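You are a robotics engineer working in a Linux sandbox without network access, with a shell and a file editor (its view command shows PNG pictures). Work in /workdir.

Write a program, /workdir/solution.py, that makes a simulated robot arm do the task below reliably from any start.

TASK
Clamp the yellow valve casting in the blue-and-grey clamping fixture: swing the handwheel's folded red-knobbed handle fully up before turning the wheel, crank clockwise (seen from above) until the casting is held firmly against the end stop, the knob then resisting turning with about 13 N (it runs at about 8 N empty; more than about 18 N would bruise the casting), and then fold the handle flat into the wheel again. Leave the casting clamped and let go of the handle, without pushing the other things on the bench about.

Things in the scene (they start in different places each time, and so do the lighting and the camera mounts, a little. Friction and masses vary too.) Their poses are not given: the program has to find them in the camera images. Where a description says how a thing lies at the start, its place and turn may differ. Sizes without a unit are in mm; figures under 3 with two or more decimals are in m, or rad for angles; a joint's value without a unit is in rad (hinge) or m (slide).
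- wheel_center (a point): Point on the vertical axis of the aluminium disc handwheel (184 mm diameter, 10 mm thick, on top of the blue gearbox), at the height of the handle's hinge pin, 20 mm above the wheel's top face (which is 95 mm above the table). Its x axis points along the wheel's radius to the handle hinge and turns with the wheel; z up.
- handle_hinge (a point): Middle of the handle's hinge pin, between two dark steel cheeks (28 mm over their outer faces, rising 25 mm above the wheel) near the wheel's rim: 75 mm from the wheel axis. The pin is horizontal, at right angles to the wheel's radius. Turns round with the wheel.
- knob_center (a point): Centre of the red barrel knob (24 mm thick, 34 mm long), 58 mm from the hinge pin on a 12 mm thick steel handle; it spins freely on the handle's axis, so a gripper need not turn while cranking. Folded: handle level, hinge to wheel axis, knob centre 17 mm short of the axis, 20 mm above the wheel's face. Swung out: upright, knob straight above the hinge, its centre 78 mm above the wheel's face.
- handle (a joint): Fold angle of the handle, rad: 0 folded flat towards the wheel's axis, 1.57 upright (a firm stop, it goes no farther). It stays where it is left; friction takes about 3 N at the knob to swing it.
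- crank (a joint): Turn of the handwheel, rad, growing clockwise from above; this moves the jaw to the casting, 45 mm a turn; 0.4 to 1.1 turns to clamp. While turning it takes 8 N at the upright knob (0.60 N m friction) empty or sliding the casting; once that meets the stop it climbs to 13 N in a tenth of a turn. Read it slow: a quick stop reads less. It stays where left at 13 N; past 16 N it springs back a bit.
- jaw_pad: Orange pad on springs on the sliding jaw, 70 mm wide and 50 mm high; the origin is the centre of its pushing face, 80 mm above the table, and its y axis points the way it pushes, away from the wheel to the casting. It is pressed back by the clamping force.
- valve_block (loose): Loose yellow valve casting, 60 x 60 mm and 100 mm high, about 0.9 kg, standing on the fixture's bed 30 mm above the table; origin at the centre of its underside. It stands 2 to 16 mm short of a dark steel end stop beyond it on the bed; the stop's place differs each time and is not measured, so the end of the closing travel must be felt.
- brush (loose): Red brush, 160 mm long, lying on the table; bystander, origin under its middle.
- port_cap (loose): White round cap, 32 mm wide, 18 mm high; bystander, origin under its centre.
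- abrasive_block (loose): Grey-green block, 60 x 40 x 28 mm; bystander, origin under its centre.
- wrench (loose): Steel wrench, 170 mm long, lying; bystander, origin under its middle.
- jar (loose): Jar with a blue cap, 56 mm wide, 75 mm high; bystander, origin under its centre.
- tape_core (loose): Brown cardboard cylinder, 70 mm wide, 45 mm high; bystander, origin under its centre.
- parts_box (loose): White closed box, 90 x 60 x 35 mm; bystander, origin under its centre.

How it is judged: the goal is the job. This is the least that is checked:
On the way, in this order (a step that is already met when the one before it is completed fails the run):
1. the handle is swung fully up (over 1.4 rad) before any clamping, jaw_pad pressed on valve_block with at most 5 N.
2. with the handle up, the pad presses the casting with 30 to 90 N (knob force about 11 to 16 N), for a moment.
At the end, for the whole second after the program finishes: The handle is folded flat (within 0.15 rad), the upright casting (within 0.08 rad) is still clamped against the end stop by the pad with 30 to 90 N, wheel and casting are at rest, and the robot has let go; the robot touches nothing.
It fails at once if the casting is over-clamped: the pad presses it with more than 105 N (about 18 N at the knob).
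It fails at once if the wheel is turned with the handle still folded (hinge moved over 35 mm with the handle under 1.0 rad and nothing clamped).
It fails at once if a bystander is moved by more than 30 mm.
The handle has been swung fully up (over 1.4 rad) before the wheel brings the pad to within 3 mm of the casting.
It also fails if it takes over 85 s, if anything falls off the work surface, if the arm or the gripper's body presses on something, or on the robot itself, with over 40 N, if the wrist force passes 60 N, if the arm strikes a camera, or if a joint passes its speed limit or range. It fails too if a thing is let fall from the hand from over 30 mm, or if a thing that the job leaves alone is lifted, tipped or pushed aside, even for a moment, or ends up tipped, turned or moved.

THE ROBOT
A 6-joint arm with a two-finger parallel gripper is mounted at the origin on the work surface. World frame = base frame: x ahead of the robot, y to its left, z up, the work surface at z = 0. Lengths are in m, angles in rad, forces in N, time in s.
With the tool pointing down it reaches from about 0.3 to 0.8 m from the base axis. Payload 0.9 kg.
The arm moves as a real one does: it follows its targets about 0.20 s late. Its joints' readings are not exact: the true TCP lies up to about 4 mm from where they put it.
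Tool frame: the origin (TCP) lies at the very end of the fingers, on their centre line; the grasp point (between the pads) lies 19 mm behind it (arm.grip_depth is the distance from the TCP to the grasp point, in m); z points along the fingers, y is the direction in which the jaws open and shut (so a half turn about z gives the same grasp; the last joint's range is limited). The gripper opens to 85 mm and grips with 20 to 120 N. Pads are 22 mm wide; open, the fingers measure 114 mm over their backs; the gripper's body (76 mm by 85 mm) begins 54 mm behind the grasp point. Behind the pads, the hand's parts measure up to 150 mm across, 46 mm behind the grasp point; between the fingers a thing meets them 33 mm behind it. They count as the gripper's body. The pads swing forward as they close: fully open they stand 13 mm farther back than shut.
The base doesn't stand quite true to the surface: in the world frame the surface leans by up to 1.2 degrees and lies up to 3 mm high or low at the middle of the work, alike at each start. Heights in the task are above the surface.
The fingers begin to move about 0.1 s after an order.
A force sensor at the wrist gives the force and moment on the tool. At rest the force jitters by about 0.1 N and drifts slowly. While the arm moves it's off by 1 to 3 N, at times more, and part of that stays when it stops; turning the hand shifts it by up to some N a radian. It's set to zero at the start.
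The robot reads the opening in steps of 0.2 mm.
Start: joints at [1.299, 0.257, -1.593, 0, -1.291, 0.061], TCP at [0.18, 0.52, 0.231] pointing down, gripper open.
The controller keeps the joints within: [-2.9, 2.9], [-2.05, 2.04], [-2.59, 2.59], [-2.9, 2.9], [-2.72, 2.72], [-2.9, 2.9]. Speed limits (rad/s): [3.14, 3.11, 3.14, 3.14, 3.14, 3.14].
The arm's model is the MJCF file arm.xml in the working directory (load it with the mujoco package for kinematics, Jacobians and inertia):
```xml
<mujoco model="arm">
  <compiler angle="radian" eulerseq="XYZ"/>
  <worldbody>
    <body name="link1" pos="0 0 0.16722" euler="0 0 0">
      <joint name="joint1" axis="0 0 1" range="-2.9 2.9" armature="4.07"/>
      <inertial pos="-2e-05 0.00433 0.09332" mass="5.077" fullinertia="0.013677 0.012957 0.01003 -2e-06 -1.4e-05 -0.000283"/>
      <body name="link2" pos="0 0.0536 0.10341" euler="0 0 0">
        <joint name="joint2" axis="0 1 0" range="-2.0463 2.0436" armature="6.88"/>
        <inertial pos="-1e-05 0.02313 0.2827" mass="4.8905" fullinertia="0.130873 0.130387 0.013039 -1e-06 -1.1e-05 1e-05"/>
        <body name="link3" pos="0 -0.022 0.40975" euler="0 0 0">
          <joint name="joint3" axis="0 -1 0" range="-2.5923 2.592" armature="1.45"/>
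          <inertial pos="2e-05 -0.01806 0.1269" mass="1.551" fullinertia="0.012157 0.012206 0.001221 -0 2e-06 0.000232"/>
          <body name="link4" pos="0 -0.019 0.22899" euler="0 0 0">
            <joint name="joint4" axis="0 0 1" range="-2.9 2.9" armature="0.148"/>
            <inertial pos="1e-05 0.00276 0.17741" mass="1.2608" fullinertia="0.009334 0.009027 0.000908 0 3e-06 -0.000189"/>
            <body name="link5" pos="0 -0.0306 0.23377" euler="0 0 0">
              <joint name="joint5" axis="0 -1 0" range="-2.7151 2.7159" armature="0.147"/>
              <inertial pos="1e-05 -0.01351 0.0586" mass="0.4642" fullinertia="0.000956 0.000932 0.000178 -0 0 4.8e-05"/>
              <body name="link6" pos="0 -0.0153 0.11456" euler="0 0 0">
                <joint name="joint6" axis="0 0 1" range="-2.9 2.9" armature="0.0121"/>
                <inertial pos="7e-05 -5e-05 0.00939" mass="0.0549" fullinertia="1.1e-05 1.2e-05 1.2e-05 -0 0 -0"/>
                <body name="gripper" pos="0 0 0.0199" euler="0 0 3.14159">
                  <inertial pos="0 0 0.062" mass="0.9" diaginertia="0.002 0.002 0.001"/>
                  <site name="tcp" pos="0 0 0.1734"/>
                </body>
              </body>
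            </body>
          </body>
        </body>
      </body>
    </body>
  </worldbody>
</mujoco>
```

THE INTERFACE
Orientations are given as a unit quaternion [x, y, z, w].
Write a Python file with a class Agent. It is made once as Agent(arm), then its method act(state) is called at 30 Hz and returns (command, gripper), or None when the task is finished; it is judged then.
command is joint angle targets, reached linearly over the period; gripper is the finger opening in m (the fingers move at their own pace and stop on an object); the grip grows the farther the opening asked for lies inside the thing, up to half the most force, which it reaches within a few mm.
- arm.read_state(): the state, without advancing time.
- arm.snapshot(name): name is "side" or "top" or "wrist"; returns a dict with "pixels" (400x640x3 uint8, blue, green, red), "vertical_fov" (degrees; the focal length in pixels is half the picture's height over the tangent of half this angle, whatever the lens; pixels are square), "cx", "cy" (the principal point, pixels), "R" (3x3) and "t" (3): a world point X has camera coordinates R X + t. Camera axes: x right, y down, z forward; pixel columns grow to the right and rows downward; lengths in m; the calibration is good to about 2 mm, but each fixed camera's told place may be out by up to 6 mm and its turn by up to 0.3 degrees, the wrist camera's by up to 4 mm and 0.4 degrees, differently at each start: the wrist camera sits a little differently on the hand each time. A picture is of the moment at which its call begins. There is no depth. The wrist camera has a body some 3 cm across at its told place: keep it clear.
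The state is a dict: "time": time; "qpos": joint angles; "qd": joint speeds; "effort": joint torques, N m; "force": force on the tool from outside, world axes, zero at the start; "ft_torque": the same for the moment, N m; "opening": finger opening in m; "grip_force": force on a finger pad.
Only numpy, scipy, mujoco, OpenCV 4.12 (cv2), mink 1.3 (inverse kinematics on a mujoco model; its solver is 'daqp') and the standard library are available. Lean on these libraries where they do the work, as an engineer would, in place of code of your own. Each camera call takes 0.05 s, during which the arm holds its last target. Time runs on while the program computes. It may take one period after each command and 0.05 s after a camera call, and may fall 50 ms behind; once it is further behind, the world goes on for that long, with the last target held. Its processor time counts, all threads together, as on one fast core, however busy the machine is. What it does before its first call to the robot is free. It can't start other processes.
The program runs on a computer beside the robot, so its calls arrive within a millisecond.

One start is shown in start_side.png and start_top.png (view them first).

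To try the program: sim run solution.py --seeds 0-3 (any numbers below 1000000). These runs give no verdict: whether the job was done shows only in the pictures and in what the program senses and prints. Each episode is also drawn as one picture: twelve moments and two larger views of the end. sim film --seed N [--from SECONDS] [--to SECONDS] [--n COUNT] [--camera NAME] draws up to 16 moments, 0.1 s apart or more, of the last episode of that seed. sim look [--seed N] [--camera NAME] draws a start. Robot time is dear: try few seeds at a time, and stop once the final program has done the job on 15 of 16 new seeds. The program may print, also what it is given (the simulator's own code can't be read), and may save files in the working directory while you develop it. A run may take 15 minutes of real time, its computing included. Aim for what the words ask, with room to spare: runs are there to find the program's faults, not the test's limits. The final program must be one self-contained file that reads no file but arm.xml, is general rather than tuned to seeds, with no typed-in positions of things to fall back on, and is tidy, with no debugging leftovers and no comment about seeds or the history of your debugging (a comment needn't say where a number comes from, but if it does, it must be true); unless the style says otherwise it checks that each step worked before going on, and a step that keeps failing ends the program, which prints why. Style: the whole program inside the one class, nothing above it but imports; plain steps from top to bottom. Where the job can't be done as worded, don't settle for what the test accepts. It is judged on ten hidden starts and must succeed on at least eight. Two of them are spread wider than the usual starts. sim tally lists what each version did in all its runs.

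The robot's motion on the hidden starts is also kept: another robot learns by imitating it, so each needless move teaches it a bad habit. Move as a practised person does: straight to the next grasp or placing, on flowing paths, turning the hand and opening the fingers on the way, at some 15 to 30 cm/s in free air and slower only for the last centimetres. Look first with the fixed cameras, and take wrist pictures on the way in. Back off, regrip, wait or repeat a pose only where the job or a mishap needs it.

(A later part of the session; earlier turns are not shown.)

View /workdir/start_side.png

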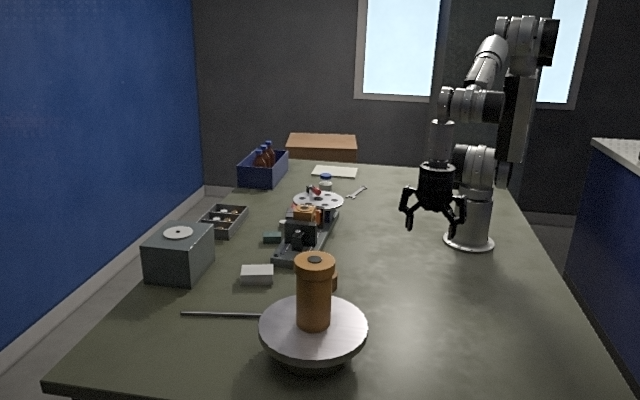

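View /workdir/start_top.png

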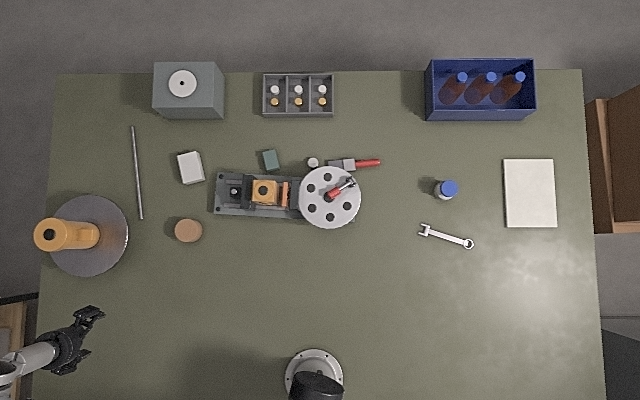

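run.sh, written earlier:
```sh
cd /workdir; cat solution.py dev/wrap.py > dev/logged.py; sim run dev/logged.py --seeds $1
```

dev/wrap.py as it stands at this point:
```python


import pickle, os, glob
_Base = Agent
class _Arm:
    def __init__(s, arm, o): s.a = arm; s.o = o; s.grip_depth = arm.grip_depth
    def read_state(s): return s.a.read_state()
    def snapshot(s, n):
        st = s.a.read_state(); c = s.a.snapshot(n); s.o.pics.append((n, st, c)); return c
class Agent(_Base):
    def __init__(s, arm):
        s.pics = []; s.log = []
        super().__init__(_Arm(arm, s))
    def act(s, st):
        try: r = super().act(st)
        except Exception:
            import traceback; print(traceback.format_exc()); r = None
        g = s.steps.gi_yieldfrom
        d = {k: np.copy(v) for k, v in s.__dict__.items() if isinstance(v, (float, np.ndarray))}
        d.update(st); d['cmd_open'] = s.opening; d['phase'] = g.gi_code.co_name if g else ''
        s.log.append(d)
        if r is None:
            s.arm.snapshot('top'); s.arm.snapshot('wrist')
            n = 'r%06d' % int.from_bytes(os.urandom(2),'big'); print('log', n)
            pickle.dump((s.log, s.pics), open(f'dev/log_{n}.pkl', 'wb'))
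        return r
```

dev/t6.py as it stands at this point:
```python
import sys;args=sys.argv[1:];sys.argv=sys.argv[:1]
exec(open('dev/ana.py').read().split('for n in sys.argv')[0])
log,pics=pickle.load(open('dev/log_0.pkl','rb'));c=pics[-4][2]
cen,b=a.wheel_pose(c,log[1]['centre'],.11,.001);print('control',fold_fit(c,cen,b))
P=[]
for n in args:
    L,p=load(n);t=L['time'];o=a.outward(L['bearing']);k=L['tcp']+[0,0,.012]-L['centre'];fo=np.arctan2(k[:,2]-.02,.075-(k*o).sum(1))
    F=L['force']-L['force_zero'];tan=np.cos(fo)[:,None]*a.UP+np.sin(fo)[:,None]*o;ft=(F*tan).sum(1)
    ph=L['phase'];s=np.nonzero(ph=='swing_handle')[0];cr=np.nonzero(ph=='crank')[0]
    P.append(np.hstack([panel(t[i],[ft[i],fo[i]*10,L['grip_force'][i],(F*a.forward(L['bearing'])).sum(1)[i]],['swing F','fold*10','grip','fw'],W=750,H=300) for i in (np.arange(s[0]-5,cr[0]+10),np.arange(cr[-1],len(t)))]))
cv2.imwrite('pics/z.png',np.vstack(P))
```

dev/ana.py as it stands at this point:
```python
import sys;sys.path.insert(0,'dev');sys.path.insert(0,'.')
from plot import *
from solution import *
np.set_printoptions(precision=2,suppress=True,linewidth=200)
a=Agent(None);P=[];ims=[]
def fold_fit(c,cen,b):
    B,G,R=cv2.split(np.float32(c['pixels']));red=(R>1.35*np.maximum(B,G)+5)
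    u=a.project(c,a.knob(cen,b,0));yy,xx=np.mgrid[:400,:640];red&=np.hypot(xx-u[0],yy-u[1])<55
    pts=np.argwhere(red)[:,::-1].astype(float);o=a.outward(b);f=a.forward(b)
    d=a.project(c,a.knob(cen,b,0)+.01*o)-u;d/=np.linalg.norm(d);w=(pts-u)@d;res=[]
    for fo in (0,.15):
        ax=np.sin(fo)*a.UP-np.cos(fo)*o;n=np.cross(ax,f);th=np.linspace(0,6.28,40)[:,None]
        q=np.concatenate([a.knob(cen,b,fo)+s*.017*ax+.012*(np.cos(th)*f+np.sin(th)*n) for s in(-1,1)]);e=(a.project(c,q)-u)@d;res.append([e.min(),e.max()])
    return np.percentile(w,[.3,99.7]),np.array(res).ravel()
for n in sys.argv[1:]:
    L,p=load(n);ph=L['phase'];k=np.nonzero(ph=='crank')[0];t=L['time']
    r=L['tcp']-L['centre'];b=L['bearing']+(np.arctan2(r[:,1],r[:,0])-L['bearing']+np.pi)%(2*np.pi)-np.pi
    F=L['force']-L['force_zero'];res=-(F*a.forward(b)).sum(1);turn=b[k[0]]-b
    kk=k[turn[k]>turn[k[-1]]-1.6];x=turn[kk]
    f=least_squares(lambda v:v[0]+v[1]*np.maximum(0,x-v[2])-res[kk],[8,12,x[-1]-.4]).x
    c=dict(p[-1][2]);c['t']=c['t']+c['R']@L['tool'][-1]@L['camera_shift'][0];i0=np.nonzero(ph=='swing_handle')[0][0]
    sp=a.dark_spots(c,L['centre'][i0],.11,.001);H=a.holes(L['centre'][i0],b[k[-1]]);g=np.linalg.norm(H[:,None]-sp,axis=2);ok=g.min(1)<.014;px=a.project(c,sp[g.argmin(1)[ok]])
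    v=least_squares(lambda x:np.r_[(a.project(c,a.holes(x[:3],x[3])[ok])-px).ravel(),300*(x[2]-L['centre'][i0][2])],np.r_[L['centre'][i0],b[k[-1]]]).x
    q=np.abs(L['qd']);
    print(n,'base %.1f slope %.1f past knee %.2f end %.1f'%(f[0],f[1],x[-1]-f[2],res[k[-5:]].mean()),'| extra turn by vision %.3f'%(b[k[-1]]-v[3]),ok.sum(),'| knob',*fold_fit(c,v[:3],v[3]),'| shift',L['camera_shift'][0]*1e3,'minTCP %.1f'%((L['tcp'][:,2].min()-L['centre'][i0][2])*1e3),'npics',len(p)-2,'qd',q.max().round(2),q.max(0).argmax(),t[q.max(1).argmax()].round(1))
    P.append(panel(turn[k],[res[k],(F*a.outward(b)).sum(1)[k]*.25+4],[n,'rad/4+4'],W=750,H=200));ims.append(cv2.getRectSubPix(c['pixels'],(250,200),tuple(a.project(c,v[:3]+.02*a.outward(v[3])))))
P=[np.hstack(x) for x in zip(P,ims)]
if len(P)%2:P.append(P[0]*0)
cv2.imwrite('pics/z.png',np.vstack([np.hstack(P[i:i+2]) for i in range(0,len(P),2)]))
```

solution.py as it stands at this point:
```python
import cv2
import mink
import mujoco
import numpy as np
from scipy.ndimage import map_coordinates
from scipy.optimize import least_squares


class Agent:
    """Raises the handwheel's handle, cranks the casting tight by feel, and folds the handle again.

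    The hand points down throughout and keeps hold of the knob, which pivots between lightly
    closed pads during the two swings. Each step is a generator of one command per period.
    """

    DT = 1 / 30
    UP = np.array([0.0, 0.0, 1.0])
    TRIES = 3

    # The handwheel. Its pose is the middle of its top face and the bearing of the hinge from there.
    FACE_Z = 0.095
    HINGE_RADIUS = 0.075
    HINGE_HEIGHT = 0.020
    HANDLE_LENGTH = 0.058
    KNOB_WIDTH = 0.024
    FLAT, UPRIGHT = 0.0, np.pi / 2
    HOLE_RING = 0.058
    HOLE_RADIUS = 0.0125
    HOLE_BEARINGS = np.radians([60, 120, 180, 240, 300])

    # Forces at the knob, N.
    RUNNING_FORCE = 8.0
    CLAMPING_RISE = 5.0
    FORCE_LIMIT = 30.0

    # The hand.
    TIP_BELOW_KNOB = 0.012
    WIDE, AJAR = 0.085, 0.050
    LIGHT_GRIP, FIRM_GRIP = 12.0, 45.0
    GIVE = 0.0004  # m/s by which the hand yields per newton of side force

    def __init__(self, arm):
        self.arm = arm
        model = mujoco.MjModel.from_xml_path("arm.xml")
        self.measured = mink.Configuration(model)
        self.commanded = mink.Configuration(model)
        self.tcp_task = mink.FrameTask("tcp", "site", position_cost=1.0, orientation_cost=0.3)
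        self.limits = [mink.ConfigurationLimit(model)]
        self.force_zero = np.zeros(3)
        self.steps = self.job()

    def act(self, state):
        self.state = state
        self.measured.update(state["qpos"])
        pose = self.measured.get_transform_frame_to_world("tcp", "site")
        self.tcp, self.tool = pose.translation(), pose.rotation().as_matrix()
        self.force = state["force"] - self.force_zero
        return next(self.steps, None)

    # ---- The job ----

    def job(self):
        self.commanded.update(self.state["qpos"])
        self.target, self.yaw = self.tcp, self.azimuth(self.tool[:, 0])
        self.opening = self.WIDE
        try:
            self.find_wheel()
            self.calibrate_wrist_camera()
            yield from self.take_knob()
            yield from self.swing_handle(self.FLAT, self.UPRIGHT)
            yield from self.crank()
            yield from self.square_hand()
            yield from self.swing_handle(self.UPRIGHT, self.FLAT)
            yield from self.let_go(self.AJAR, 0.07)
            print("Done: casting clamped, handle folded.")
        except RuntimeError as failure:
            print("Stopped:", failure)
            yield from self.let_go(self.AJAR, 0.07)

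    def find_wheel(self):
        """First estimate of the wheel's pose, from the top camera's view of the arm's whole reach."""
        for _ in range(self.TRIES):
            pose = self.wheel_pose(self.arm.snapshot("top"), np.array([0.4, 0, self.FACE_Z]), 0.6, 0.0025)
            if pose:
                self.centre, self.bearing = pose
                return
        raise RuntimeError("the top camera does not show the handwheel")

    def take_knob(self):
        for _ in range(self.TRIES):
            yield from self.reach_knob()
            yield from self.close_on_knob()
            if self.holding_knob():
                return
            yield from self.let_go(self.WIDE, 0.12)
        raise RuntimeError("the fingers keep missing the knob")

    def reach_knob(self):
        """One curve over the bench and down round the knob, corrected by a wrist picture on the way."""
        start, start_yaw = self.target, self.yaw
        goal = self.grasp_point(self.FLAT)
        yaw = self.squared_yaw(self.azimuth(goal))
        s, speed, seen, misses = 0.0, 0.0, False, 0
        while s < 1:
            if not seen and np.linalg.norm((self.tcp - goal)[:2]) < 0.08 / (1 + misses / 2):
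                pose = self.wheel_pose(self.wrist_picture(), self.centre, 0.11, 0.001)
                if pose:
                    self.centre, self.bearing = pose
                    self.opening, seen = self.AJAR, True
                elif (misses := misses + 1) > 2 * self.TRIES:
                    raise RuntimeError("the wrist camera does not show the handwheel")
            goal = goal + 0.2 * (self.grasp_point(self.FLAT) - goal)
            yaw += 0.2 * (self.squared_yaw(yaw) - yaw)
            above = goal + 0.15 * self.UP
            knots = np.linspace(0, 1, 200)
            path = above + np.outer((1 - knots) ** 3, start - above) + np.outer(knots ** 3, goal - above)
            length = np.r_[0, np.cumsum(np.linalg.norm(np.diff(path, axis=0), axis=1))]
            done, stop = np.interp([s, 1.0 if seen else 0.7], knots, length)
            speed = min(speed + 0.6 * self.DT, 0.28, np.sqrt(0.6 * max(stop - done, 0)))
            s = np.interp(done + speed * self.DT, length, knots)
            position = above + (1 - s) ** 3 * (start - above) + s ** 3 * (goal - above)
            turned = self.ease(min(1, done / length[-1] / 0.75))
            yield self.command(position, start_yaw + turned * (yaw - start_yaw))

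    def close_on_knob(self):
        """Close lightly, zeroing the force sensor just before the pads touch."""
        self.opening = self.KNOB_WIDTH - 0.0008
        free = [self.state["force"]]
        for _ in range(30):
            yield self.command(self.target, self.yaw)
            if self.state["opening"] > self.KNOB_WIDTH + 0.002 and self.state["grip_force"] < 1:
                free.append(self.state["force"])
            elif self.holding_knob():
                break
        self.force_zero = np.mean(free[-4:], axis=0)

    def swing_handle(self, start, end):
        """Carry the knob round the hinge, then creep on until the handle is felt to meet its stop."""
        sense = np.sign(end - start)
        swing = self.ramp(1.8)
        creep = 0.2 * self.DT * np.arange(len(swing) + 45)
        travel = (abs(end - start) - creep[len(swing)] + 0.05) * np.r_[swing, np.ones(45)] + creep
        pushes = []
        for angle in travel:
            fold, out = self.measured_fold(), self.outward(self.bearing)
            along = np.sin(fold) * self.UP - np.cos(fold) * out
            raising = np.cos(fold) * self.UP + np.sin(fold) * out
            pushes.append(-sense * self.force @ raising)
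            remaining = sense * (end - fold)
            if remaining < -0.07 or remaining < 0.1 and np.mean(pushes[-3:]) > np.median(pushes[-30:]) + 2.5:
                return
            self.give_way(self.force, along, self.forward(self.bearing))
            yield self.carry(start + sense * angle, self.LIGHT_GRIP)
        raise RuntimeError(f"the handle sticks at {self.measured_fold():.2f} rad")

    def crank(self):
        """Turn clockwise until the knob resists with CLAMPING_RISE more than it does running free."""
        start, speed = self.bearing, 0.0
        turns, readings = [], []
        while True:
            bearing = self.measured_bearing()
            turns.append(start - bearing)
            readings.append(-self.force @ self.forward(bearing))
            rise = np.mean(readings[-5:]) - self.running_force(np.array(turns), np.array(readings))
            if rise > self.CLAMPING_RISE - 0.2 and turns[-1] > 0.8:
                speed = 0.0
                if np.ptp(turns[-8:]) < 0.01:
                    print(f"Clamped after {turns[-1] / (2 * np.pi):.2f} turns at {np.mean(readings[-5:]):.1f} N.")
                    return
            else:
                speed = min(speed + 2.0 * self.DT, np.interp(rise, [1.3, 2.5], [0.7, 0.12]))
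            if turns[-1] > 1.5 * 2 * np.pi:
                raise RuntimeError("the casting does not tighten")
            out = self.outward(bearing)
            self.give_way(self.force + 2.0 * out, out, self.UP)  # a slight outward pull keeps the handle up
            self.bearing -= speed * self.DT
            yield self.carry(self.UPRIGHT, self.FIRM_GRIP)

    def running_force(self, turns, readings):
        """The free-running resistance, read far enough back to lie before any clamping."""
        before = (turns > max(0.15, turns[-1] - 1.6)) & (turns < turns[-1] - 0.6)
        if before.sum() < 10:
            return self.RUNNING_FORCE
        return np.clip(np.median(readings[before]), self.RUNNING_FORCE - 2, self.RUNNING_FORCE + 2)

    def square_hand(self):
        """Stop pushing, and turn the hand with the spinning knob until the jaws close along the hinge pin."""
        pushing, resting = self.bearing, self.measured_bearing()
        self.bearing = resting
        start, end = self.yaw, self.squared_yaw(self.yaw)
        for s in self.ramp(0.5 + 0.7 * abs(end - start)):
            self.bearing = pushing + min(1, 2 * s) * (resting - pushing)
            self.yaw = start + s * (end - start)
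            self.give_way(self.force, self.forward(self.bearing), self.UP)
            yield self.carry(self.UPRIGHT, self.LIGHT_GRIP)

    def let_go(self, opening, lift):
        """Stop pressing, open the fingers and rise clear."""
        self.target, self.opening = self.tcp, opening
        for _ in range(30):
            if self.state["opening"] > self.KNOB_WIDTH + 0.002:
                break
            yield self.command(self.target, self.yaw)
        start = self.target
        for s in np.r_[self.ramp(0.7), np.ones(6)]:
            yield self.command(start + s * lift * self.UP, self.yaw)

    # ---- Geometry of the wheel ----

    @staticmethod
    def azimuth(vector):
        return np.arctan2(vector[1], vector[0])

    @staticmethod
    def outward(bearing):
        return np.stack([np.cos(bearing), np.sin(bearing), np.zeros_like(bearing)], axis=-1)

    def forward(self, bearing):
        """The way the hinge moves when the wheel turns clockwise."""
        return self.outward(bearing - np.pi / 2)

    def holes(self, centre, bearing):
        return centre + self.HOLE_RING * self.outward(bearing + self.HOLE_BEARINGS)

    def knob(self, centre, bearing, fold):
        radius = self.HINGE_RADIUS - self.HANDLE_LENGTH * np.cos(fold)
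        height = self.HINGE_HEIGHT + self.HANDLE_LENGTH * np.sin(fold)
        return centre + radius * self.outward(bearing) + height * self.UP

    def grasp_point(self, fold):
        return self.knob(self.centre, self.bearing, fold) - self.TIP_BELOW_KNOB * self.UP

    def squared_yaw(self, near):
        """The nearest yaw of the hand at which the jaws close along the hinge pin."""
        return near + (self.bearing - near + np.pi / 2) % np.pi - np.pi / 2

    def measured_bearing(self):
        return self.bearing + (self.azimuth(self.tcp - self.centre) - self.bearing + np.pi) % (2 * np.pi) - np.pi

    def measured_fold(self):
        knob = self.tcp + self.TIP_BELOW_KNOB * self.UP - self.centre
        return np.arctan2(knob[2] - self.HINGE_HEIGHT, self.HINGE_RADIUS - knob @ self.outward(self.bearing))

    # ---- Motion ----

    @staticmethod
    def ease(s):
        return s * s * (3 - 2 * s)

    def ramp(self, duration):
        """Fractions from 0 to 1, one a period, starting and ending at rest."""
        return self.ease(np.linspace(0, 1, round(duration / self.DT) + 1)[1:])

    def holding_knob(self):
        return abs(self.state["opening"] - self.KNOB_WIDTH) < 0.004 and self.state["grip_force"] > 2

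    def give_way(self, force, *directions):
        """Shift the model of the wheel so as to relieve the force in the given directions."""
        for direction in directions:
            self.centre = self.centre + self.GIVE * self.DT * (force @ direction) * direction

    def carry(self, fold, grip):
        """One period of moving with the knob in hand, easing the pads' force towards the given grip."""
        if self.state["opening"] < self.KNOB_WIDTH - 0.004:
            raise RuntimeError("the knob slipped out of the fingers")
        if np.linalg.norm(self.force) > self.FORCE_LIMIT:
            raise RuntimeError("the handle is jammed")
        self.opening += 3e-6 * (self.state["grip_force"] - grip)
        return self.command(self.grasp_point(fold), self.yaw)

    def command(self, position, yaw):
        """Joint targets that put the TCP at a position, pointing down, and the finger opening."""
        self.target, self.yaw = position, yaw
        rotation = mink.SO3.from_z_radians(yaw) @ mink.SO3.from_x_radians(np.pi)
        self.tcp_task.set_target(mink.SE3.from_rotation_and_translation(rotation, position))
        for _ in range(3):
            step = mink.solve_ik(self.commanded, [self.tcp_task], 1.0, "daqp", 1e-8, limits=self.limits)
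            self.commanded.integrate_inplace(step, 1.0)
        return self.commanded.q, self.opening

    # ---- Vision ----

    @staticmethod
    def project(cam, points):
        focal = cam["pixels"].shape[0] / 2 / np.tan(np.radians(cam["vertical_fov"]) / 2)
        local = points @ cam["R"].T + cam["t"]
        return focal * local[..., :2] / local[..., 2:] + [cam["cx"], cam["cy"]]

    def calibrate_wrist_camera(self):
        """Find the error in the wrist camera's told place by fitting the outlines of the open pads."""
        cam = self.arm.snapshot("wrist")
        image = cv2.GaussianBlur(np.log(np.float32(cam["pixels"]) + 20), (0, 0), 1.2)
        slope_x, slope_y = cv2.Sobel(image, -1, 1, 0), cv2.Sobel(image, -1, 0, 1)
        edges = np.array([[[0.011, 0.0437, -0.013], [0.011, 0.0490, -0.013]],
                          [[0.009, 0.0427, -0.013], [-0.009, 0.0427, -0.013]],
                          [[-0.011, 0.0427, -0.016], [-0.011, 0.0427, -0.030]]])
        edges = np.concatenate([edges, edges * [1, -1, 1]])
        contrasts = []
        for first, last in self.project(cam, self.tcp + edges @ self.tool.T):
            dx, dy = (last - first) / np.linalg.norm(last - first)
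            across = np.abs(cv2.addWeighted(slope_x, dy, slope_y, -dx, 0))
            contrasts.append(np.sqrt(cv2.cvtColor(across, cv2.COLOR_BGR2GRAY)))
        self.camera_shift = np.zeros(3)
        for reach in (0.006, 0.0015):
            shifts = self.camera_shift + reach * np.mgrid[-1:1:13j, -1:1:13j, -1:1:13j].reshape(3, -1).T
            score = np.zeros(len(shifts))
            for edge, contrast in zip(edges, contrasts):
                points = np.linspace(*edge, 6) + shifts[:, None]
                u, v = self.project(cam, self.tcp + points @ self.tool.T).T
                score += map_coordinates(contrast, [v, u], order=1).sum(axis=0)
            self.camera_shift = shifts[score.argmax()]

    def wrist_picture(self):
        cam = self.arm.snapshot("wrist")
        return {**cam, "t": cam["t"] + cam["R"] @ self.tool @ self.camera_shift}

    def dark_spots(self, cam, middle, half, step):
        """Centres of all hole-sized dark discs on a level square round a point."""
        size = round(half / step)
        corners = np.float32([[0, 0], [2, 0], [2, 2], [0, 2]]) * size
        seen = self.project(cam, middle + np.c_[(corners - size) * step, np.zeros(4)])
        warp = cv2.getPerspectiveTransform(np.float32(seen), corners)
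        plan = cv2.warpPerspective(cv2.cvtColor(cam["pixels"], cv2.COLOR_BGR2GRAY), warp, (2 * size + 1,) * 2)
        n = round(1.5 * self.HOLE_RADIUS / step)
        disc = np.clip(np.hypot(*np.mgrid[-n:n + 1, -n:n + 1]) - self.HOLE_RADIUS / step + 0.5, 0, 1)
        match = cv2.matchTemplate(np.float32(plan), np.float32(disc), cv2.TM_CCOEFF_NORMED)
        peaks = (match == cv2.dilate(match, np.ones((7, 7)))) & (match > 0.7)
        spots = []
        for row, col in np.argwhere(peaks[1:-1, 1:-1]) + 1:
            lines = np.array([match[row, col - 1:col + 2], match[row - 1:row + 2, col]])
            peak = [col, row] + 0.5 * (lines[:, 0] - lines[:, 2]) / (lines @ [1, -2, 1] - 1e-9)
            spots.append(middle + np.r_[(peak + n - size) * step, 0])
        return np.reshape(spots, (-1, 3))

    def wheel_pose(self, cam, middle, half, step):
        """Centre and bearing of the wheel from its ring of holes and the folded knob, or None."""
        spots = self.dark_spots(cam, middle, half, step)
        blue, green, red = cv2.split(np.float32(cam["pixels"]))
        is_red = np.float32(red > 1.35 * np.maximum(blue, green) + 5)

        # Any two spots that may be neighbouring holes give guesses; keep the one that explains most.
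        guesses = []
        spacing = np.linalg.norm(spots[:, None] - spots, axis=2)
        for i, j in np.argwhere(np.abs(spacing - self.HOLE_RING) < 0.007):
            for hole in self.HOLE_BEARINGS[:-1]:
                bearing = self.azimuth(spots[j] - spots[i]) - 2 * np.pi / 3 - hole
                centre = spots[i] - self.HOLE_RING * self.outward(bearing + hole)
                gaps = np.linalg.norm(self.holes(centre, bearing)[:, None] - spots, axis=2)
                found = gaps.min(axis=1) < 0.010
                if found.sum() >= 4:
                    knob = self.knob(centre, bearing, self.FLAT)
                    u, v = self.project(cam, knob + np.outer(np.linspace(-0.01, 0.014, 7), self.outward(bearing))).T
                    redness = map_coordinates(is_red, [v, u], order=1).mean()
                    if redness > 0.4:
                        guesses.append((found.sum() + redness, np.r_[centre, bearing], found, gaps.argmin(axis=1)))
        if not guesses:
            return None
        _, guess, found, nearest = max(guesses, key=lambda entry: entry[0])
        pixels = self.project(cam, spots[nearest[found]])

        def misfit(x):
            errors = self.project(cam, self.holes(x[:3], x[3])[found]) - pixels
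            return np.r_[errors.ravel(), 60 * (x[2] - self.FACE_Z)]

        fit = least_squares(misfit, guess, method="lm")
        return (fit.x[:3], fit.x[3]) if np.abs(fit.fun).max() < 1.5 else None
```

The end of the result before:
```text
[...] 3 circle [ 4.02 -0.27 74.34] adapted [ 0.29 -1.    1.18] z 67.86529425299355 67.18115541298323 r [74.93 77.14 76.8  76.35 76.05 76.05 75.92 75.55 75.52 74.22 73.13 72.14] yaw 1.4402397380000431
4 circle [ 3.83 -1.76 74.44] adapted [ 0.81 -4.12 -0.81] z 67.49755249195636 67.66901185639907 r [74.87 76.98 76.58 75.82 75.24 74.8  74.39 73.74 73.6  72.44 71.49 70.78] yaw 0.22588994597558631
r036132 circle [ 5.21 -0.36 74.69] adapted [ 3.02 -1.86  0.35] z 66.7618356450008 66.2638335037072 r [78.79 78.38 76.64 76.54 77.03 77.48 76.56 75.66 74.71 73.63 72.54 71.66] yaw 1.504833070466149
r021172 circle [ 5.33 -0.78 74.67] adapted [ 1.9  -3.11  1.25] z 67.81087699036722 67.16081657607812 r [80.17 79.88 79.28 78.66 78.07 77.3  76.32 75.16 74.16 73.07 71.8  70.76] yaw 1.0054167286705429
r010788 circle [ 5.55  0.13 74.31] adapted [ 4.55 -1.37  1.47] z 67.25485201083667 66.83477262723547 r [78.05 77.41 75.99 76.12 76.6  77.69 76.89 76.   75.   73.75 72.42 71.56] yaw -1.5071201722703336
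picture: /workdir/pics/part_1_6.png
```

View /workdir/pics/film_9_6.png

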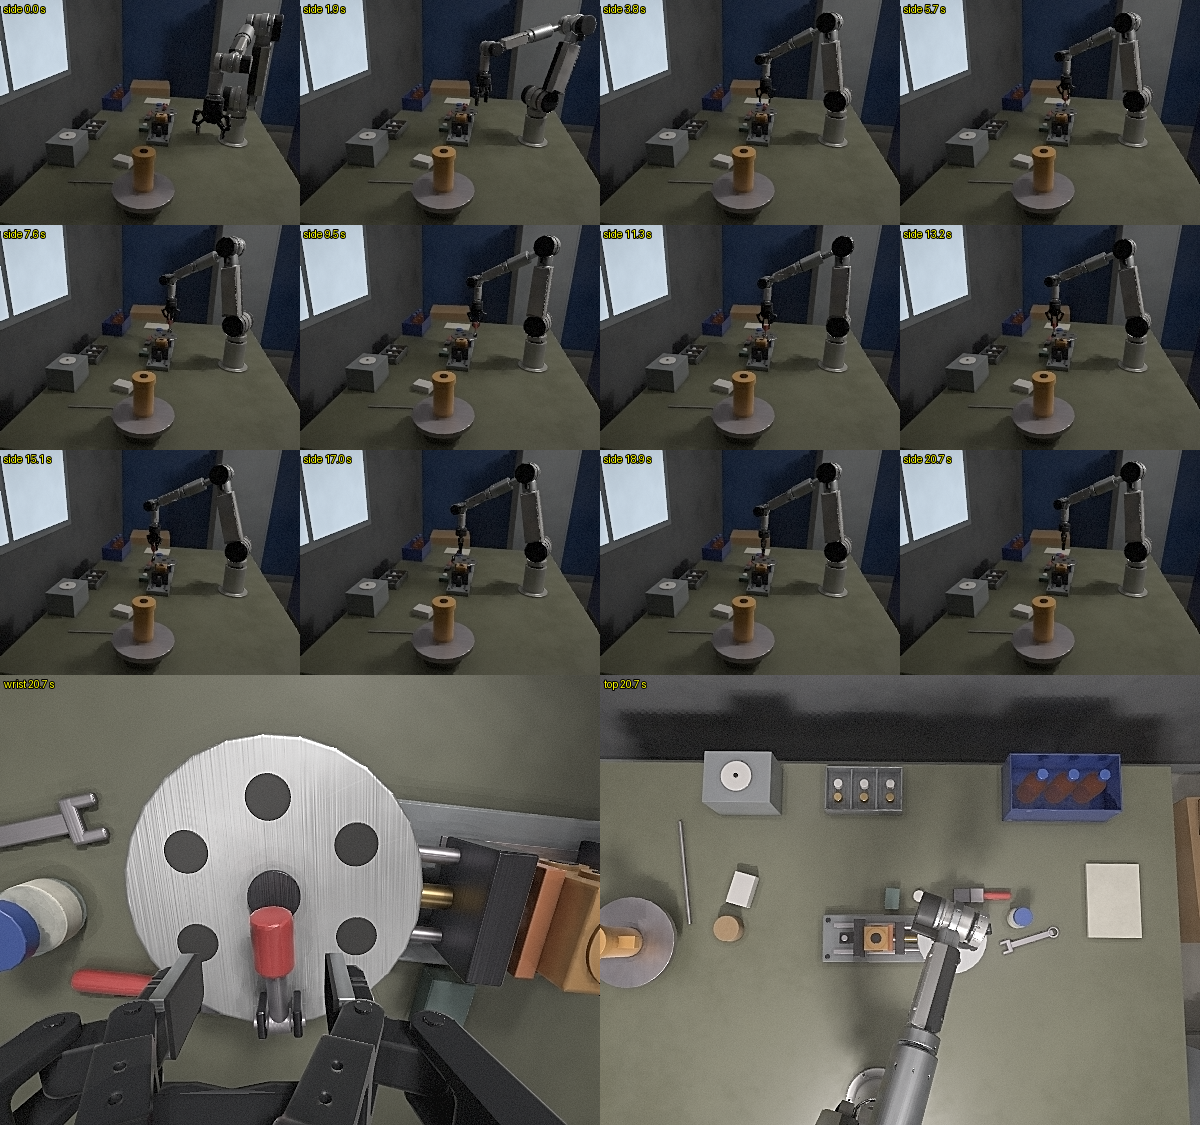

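```bash
cd /workdir; python - <<'E'
s=open('solution.py').read()
def rep(a,b):
    global s
    assert s.count(a)==1,a
    s=s.replace(a,b)
def block(a,b,new):
    global s
    s=s[:s.index(a)]+new+s[s.index(b):]
rep('''    The hand points down throughout and keeps hold of the knob, which pivots between lightly
    closed pads during the two swings. Each step is a generator of one command per period.
''','''    The hand points down throughout; the knob pivots between lightly closed pads during the two
    swings. Each step is a generator of one command per period.
''')
rep('''    TIP_BELOW_KNOB = 0.012
    WIDE, AJAR = 0.085, 0.050
    LIGHT_GRIP, FIRM_GRIP = 12.0, 45.0
''','''    # A hold is (hinge to the point pinched, fingertips below that point). The knob creeps in the
    # pads as it pivots, so folding takes a shallow hold that leaves room above the wheel.
    CRANKING_HOLD = (HANDLE_LENGTH, 0.012)
    FOLDING_HOLD = (HANDLE_LENGTH + 0.007, 0.009)
    WIDE, AJAR, LOOSE = 0.085, 0.050, 0.038
    LIGHT_GRIP, FIRM_GRIP = 16.0, 45.0
''')
rep('''            yield from self.swing_handle(self.FLAT, self.UPRIGHT)
            yield from self.crank()
            yield from self.square_hand()
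            yield from self.swing_handle(self.UPRIGHT, self.FLAT)
''','''            yield from self.raise_handle()
            yield from self.crank()
            yield from self.fold_handle()
''')
rep('''    def take_knob(self):
''','''    def take_knob(self):
        self.lever, self.depth = self.CRANKING_HOLD
''')
rep("self.KNOB_WIDTH - 0.0008","self.KNOB_WIDTH - 0.0009")
block('    def swing_handle','    def crank','''    def raise_handle(self):
        """Swing up to the stop. With the hand 0.16 rad beyond it, a knob still held is up as well."""
        yield from self.swing_handle(self.FLAT, self.UPRIGHT, creep=0.09, limit=0.16)
        if not self.holding_knob():
            raise RuntimeError("the knob slipped out while the handle was raised")

    def swing_handle(self, start, end, creep, limit):
        """Carry the knob round the hinge, then press on slowly until the handle's stop is felt.

        creep is how far past the end the hand is likely to meet the stop, limit how far it may go.
        Returns whether the stop was felt.
        """
        sense, span = np.sign(end - start), abs(end - start)
        swing = self.ramp(0.8 + 0.6 * span)
        steady = 0.2 * self.DT * np.arange(len(swing) + 45)
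        pushes = []
        for angle in (span + creep - steady[len(swing)]) * np.r_[swing, np.ones(45)] + steady:
            fold, out = self.measured_fold(), self.outward(self.bearing)
            along = np.sin(fold) * self.UP - np.cos(fold) * out
            raising = np.cos(fold) * self.UP + np.sin(fold) * out
            pushes.append(-sense * self.force @ raising)
            beyond = sense * (fold - end)
            felt = beyond > -0.1 and np.mean(pushes[-3:]) > max(np.median(pushes[-30:]), 5.0) + 2.5
            if felt or beyond > limit:
                return felt
            self.give_way(self.force, along, self.forward(self.bearing))
            yield self.carry(start + sense * angle, self.LIGHT_GRIP)
        raise RuntimeError(f"the handle sticks at {self.measured_fold():.2f} rad")

''')
block('    def crank','    def running_force','''    def crank(self):
        """Turn clockwise until the knob resists with CLAMPING_RISE more than it does running free."""
        out = self.outward(self.bearing)
        self.offset += out * (out @ (self.tcp - self.grasp_point(self.UPRIGHT)))
        start, speed = self.bearing, 0.0
        track, turns, readings = [], [], []
        while True:
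            bearing = self.bearing_of(self.tcp - self.centre - self.offset)
            track.append(self.tcp)
            turns.append(start - bearing)
            readings.append(-self.force @ self.forward(bearing))
            resistance = np.mean(readings[-5:])
            rise = resistance - self.running_force(np.array(turns), np.array(readings))
            if rise > self.CLAMPING_RISE - 0.2 and turns[-1] > 0.8:
                speed = 0.0
                if np.ptp(turns[-8:]) < 0.01:
                    break
            else:
                speed = min(speed + 2.0 * self.DT, np.interp(rise, [1.3, 2.5], [0.7, 0.12]))
            if turns[-1] > 1.5 * 2 * np.pi:
                raise RuntimeError("the casting does not tighten")
            out = self.outward(bearing)
            self.give_way(self.force + 2.0 * out, out, self.UP)  # a slight outward pull keeps the handle up
            self.bearing -= speed * self.DT
            yield self.carry(self.UPRIGHT, self.FIRM_GRIP)
        print(f"Clamped after {turns[-1] / (2 * np.pi):.2f} turns at {resistance:.1f} N.")

        # The circle that the hand really followed tells where the wheel has come to rest.
        track = np.array(track)[:, :2]
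        circle = least_squares(lambda c: np.linalg.norm(track - c, axis=1) - self.HINGE_RADIUS,
                               self.centre[:2], method="lm")
        self.bearing = self.bearing_of(track[-1] - circle.x)

''')
block('    def square_hand','    def let_go','''    def fold_handle(self):
        """Fold down to the stop; if the fingertips near the wheel first, take the knob higher and go on."""
        self.lever, self.depth = self.FOLDING_HOLD
        fold = self.UPRIGHT
        for _ in range(self.TRIES):
            yield from self.shift_hold(fold)
            if (yield from self.swing_handle(fold, self.FLAT, creep=0.03, limit=0.10)):
                return
            fold = 0.15
        raise RuntimeError("the handle does not come down on to its stop")

    def shift_hold(self, fold):
        """Ease the pads off, turn the hand until the jaws close along the hinge pin, and close again."""
        self.offset, self.opening = np.zeros(3), self.LOOSE
        ahead = self.azimuth(self.centre)
        start, goal = self.tcp, self.grasp_point(fold)
        start_yaw = self.yaw
        yaw = self.squared_yaw(np.clip(start_yaw, ahead - 0.95, ahead + 0.95))  # within the last joint's range
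        for s in self.ramp(0.5 + 0.6 * abs(yaw - start_yaw)):
            yield self.command(start + s * (goal - start), start_yaw + s * (yaw - start_yaw))
        yield from self.close_on_knob()
        if not self.holding_knob():
            raise RuntimeError("the knob is not between the fingers for folding")

''')
block('    def knob(','    def squared_yaw','''    def on_handle(self, centre, bearing, fold, lever):
        """The point on the handle's axis at a given distance from the hinge."""
        radius = self.HINGE_RADIUS - lever * np.cos(fold)
        height = self.HINGE_HEIGHT + lever * np.sin(fold)
        return centre + radius * self.outward(bearing) + height * self.UP

    def grasp_point(self, fold):
        return self.on_handle(self.centre, self.bearing, fold, self.lever) - self.depth * self.UP + self.offset

''')
block('    def measured_bearing','    # ---- Motion','''    def bearing_of(self, vector):
        """The azimuth of a vector, counted on from the wheel's bearing without a jump of a full turn."""
        return self.bearing + (self.azimuth(vector) - self.bearing + np.pi) % (2 * np.pi) - np.pi

    def measured_fold(self):
        held = self.tcp + self.depth * self.UP - self.centre
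        return np.arctan2(held[2] - self.HINGE_HEIGHT, self.HINGE_RADIUS - held @ self.outward(self.bearing))

''')
rep('''Shift the model of the wheel so as''','''Shift the hand's path so as''')
rep("self.centre = self.centre + self.GIVE","self.offset += self.GIVE")
rep('''        self.force_zero = np.zeros(3)
''','''        self.force_zero = np.zeros(3)
        self.offset = np.zeros(3)  # of the hand's path from where the cameras put it
''')
rep("self.knob(centre, bearing, self.FLAT)","self.on_handle(centre, bearing, self.FLAT, self.HANDLE_LENGTH)")
rep("    # The hand.\n    # A hold is (hinge to the point pinched, fingertips below that point). The knob creeps in the\n    # pads as it pivots,","    # The hand. A hold is (hinge to the point pinched, fingertips below that point). The knob creeps\n    # in the pads as it pivots,")
open('solution.py','w').write(s)

w=open('dev/wrap.py').read()
w=w.replace("d.update(st);","d.update(st); d['sub'] = g.gi_yieldfrom.gi_code.co_name if g and g.gi_yieldfrom else '';")
open('dev/wrap.py','w').write(w)
t=open('dev/ana.py').read()
t=t.replace("a=Agent(None);","a=Agent(None);a.knob=lambda c,b,f:a.on_handle(c,b,f,.058);").replace("ph=='swing_handle'","ph=='raise_handle'").replace("r=L['tcp']-L['centre'];","r=L['tcp']-L['centre']-L['offset'];").replace("b[k[-1]]-v[3]","L['bearing'][-1]-v[3]").replace("'| shift',L['camera_shift'][0]*1e3,","'rev',int(np.cos(L['yaw'][-1]-L['bearing'][-1])<0),'off',L['offset'][-1]*1e3,")
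open('dev/ana.py','w').write(t)
t=open('dev/t6.py').read()
t=t.replace("k=L['tcp']+[0,0,.012]-L['centre']","k=L['tcp']+L['depth'][:,None]*a.UP-L['centre']").replace("ph=='swing_handle'","ph=='raise_handle'")
open('dev/t6.py','w').write(t)
E
sh dev/run.sh 6,154,7 | tee dev/out; N=$(grep -o 'r[0-9]\{6\}' dev/out); python dev/ana.py $N; cp pics/z.png pics/z2.png; python dev/t6.py $N
```

View /workdir/pics/z.png

View /workdir/pics/z2.png

```text
seed 6: ran (21.25 s)
  peaks (forces smoothed over 0.04 s; joint_speed as a share of its limit): {'wrist_N': 15.12, 'joint_speed': 0.49}
  printed:
    Clamped after 0.74 turns at 13.2 N.
    Done: casting clamped, handle folded.
    log r050883
seed 154: ran (18.15 s)
  peaks (forces smoothed over 0.04 s; joint_speed as a share of its limit): {'wrist_N': 20.56, 'joint_speed': 0.24}
  printed:
    Clamped after 0.53 turns at 13.2 N.
    Done: casting clamped, handle folded.
    log r007325
seed 7: ran (21.45 s)
  peaks (forces smoothed over 0.04 s; joint_speed as a share of its limit): {'wrist_N': 16.04, 'joint_speed': 0.2}
  printed:
    Clamped after 0.98 turns at 13.7 N.
    Done: casting clamped, handle folded.
    log r022658
seed 6 drawn, picture: /workdir/pics/film_12_6.png
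seed 7 drawn, picture: /workdir/pics/film_12_7.png
seed 154 drawn, picture: /workdir/pics/film_12_154.png
3 run
r050883 base 8.3 slope 11.7 past knee 0.42 end 13.2 | extra turn by vision 0.002 3 | knob [-30.85  24.19] [-33.66  31.5  -37.44  27.19] rev 0 off [-2.56  0.38  0.22] minTCP 5.2 npics 3 qd 1.53 5 15.8
r007325 base 8.4 slope 11.6 past knee 0.43 end 13.2 | extra turn by vision -0.015 3 | knob [-31.68  23.58] [-32.9   30.83 -36.56  26.61] rev 0 off [-3.52 -1.62 -0.21] minTCP 5.7 npics 3 qd 0.77 0 2.1
r022658 base 8.5 slope 13.7 past knee 0.37 end 13.6 | extra turn by vision -0.004 3 | knob [-30.56  26.41] [-32.71  30.66 -36.32  26.45] rev 0 off [ 0.14  0.18 -0.56] minTCP 8.0 npics 3 qd 0.63 0 1.7
control (array([-32.71,  20.99]), array([-31.86,  29.96, -36.44,  25.36]))
```

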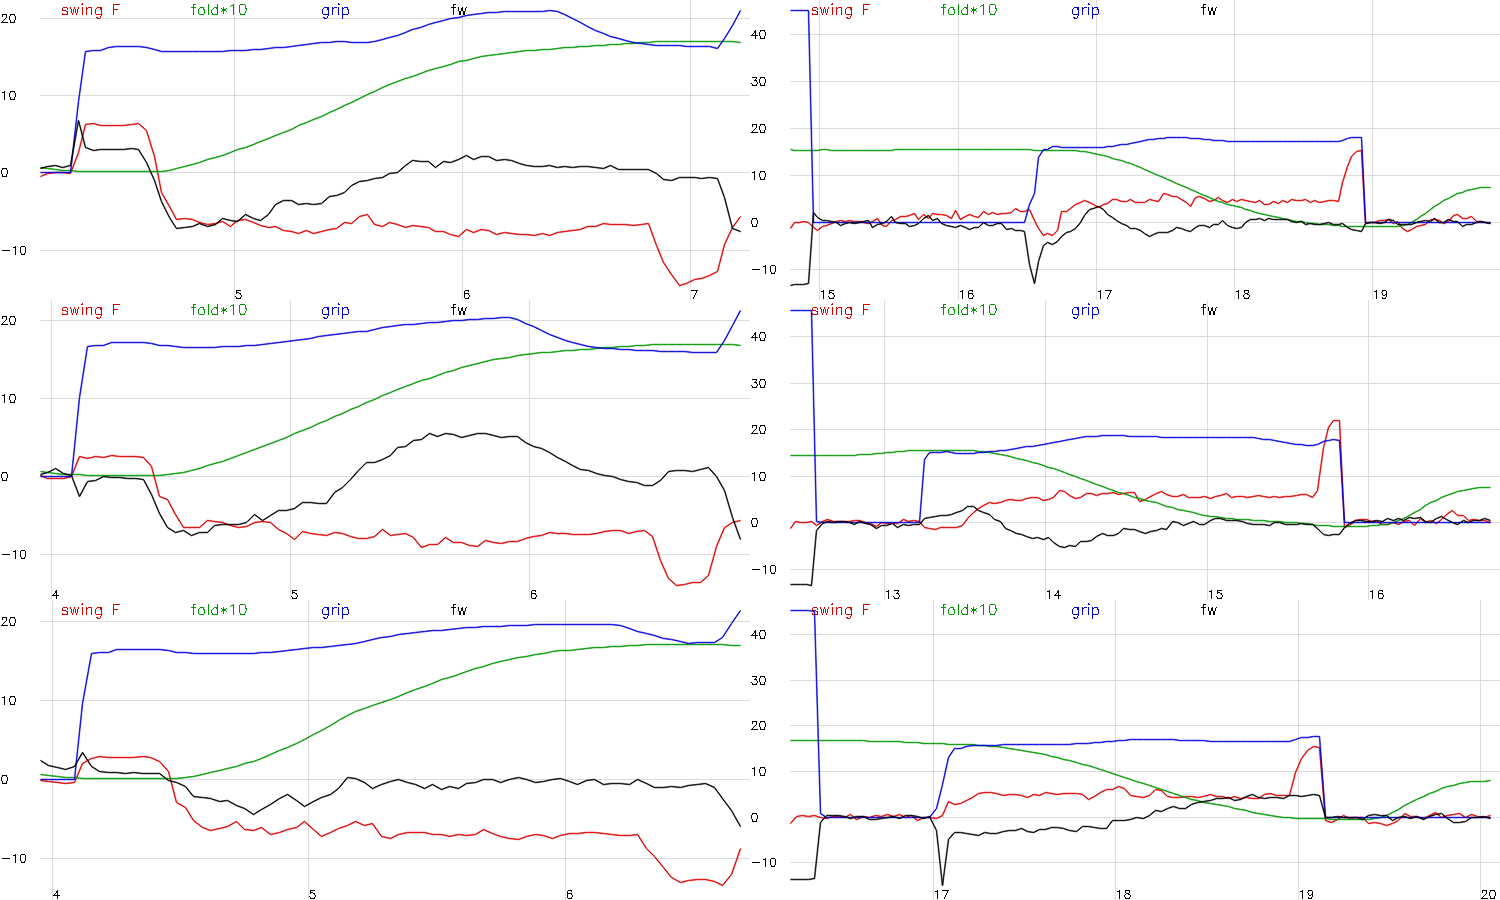

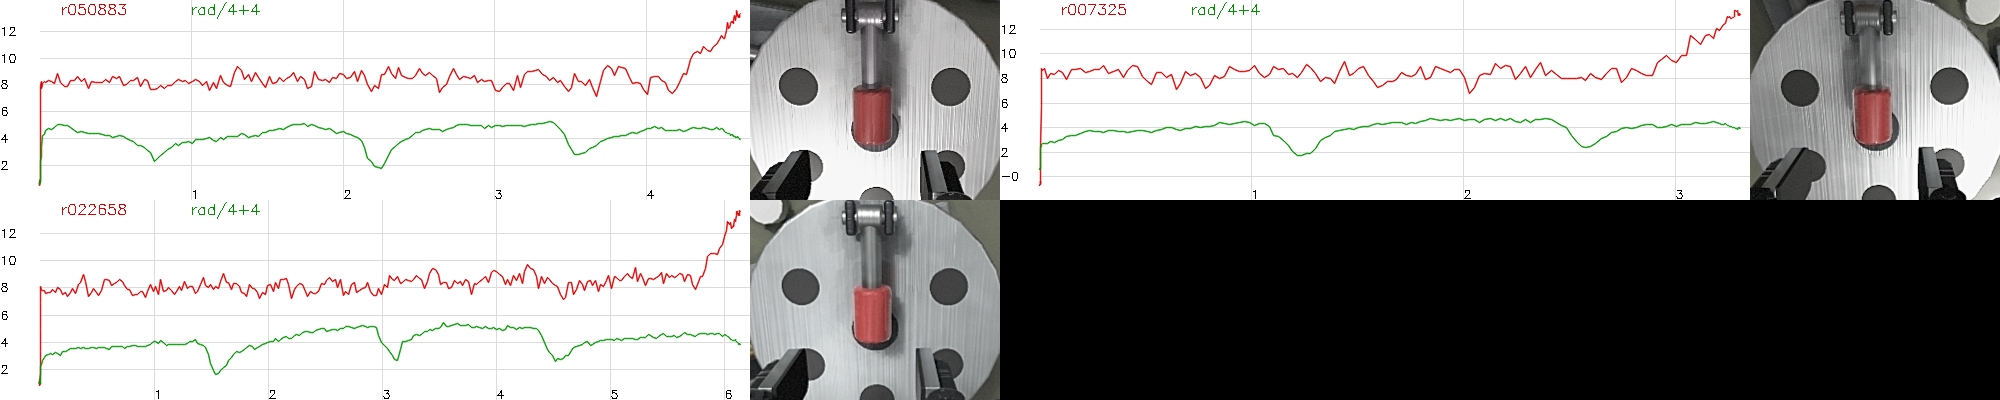

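```bash
cd /workdir; python - <<'E'
s=open('solution.py').read()
def rep(a,b):
    global s
    assert s.count(a)==1,a
    s=s.replace(a,b)
rep("CRANKING_HOLD = (HANDLE_LENGTH, 0.012)","CRANKING_HOLD = (HANDLE_LENGTH + 0.006, 0.012)")
rep("(HANDLE_LENGTH + 0.007, 0.009)","(HANDLE_LENGTH + 0.008, 0.008)")
rep("creep=0.03, limit=0.10","creep=0.04, limit=0.13")
rep("creep=0.09, limit=0.16","creep=0.08, limit=0.15")
rep("hand 0.16 rad","hand 0.15 rad")
rep("0.08 / (1 + misses / 2)","max(0.08 - 0.015 * misses, 0.035)")
open('solution.py','w').write(s)
t=open('dev/ana.py').read()
t=t.replace("    q=np.abs(L['qd']);","""    q=np.abs(L['qd']);o=a.outward(L['bearing']);h=L['tcp']+L['depth'][:,None]*a.UP-L['centre'];fo=np.arctan2(h[:,2]-.02,.075-(h*o).sum(1));e=np.nonzero(ph=='fold_handle')[0][-1]
    R=np.array([o[i0],a.forward(L['bearing'][i0])]);w=((L['tcp']-L['centre'])[k[30:]]@R.T)*1e3;ci=least_squares(lambda x:np.hypot(*(w-x[:2]).T)-x[2],[0,0,75]).x
    print('  up beyond %.2f F %.0f | flat beyond %.2f F %.0f | regrips %d'%(fo[k[0]]-1.571,-(F*o).sum(1)[k[0]],-fo[e+1],F[e+1,2],(np.diff((L['sub']=='shift_hold')*1)>0).sum()),'circle',ci)""")
open('dev/ana.py','w').write(t)
E
sh dev/run.sh 200-203 | tee dev/out; N=$(grep -o 'r[0-9]\{6\}' dev/out); python dev/ana.py $N; python dev/t6.py $N
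```

View /workdir/pics/z.png

```text
seed 200: ran (20.45 s)
  peaks (forces smoothed over 0.04 s; joint_speed as a share of its limit): {'wrist_N': 17.31, 'joint_speed': 0.34}
  printed:
    Clamped after 0.89 turns at 13.8 N.
    Done: casting clamped, handle folded.
    log r039694
seed 201: ran (21.08 s)
  peaks (forces smoothed over 0.04 s; joint_speed as a share of its limit): {'wrist_N': 14.14, 'joint_speed': 0.46}
  printed:
    Clamped after 0.78 turns at 13.6 N.
    Done: casting clamped, handle folded.
    log r047722
seed 202: ran (20.18 s)
  peaks (forces smoothed over 0.04 s; joint_speed as a share of its limit): {'wrist_N': 15.34, 'joint_speed': 0.43}
  printed:
    Clamped after 0.71 turns at 13.6 N.
    Done: casting clamped, handle folded.
    log r052752
seed 203: ran (21.28 s)
  peaks (forces smoothed over 0.04 s; joint_speed as a share of its limit): {'wrist_N': 17.33, 'joint_speed': 0.21}
  printed:
    Clamped after 1.01 turns at 13.5 N.
    Done: casting clamped, handle folded.
    log r055364
seed 200 drawn, picture: /workdir/pics/film_16_200.png
seed 201 drawn, picture: /workdir/pics/film_16_201.png
seed 202 drawn, picture: /workdir/pics/film_16_202.png
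seed 203 drawn, picture: /workdir/pics/film_16_203.png
4 run
  up beyond 0.06 F 11 | flat beyond 0.03 F 13 | regrips 1 circle [ 2.99 -0.5  74.63]
r039694 base 8.7 slope 12.1 past knee 0.42 end 13.7 | extra turn by vision 0.012 3 | knob [-29.65  24.07] [-32.19  30.21 -35.71  26.04] rev 0 off [-1.38  2.5  -0.05] minTCP 8.4 npics 3 qd 1.06 5 15.5
  up beyond 0.09 F 11 | flat beyond 0.07 F 11 | regrips 1 circle [ 4.56 -1.44 74.71]
r047722 base 8.2 slope 12.7 past knee 0.42 end 13.6 | extra turn by vision 0.014 3 | knob [-30.32  24.55] [-32.45  30.43 -35.61  26.42] rev 0 off [-2.6  -0.37  0.79] minTCP 6.9 npics 3 qd 1.45 5 15.7
  up beyond 0.04 F 12 | flat beyond 0.05 F 12 | regrips 1 circle [ 2.01 -0.86 74.81]
r052752 base 8.4 slope 13.9 past knee 0.38 end 13.6 | extra turn by vision 0.009 4 | knob [-28.47  30.56] [-30.5   32.47 -26.39  40.55] rev 1 off [-3.98 -0.21  2.19] minTCP 6.5 npics 3 qd 1.37 5 14.7
  up beyond 0.02 F 14 | flat beyond 0.02 F 12 | regrips 1 circle [-0.08 -0.7  74.64]
r055364 base 8.5 slope 16.4 past knee 0.32 end 13.5 | extra turn by vision -0.000 3 | knob [-30.5   21.98] [-31.69  29.78 -35.2   25.63] rev 0 off [-0.06  1.9   0.36] minTCP 9.1 npics 3 qd 0.66 0 1.8
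control (array([-32.71,  20.99]), array([-31.86,  29.96, -36.44,  25.36]))
```

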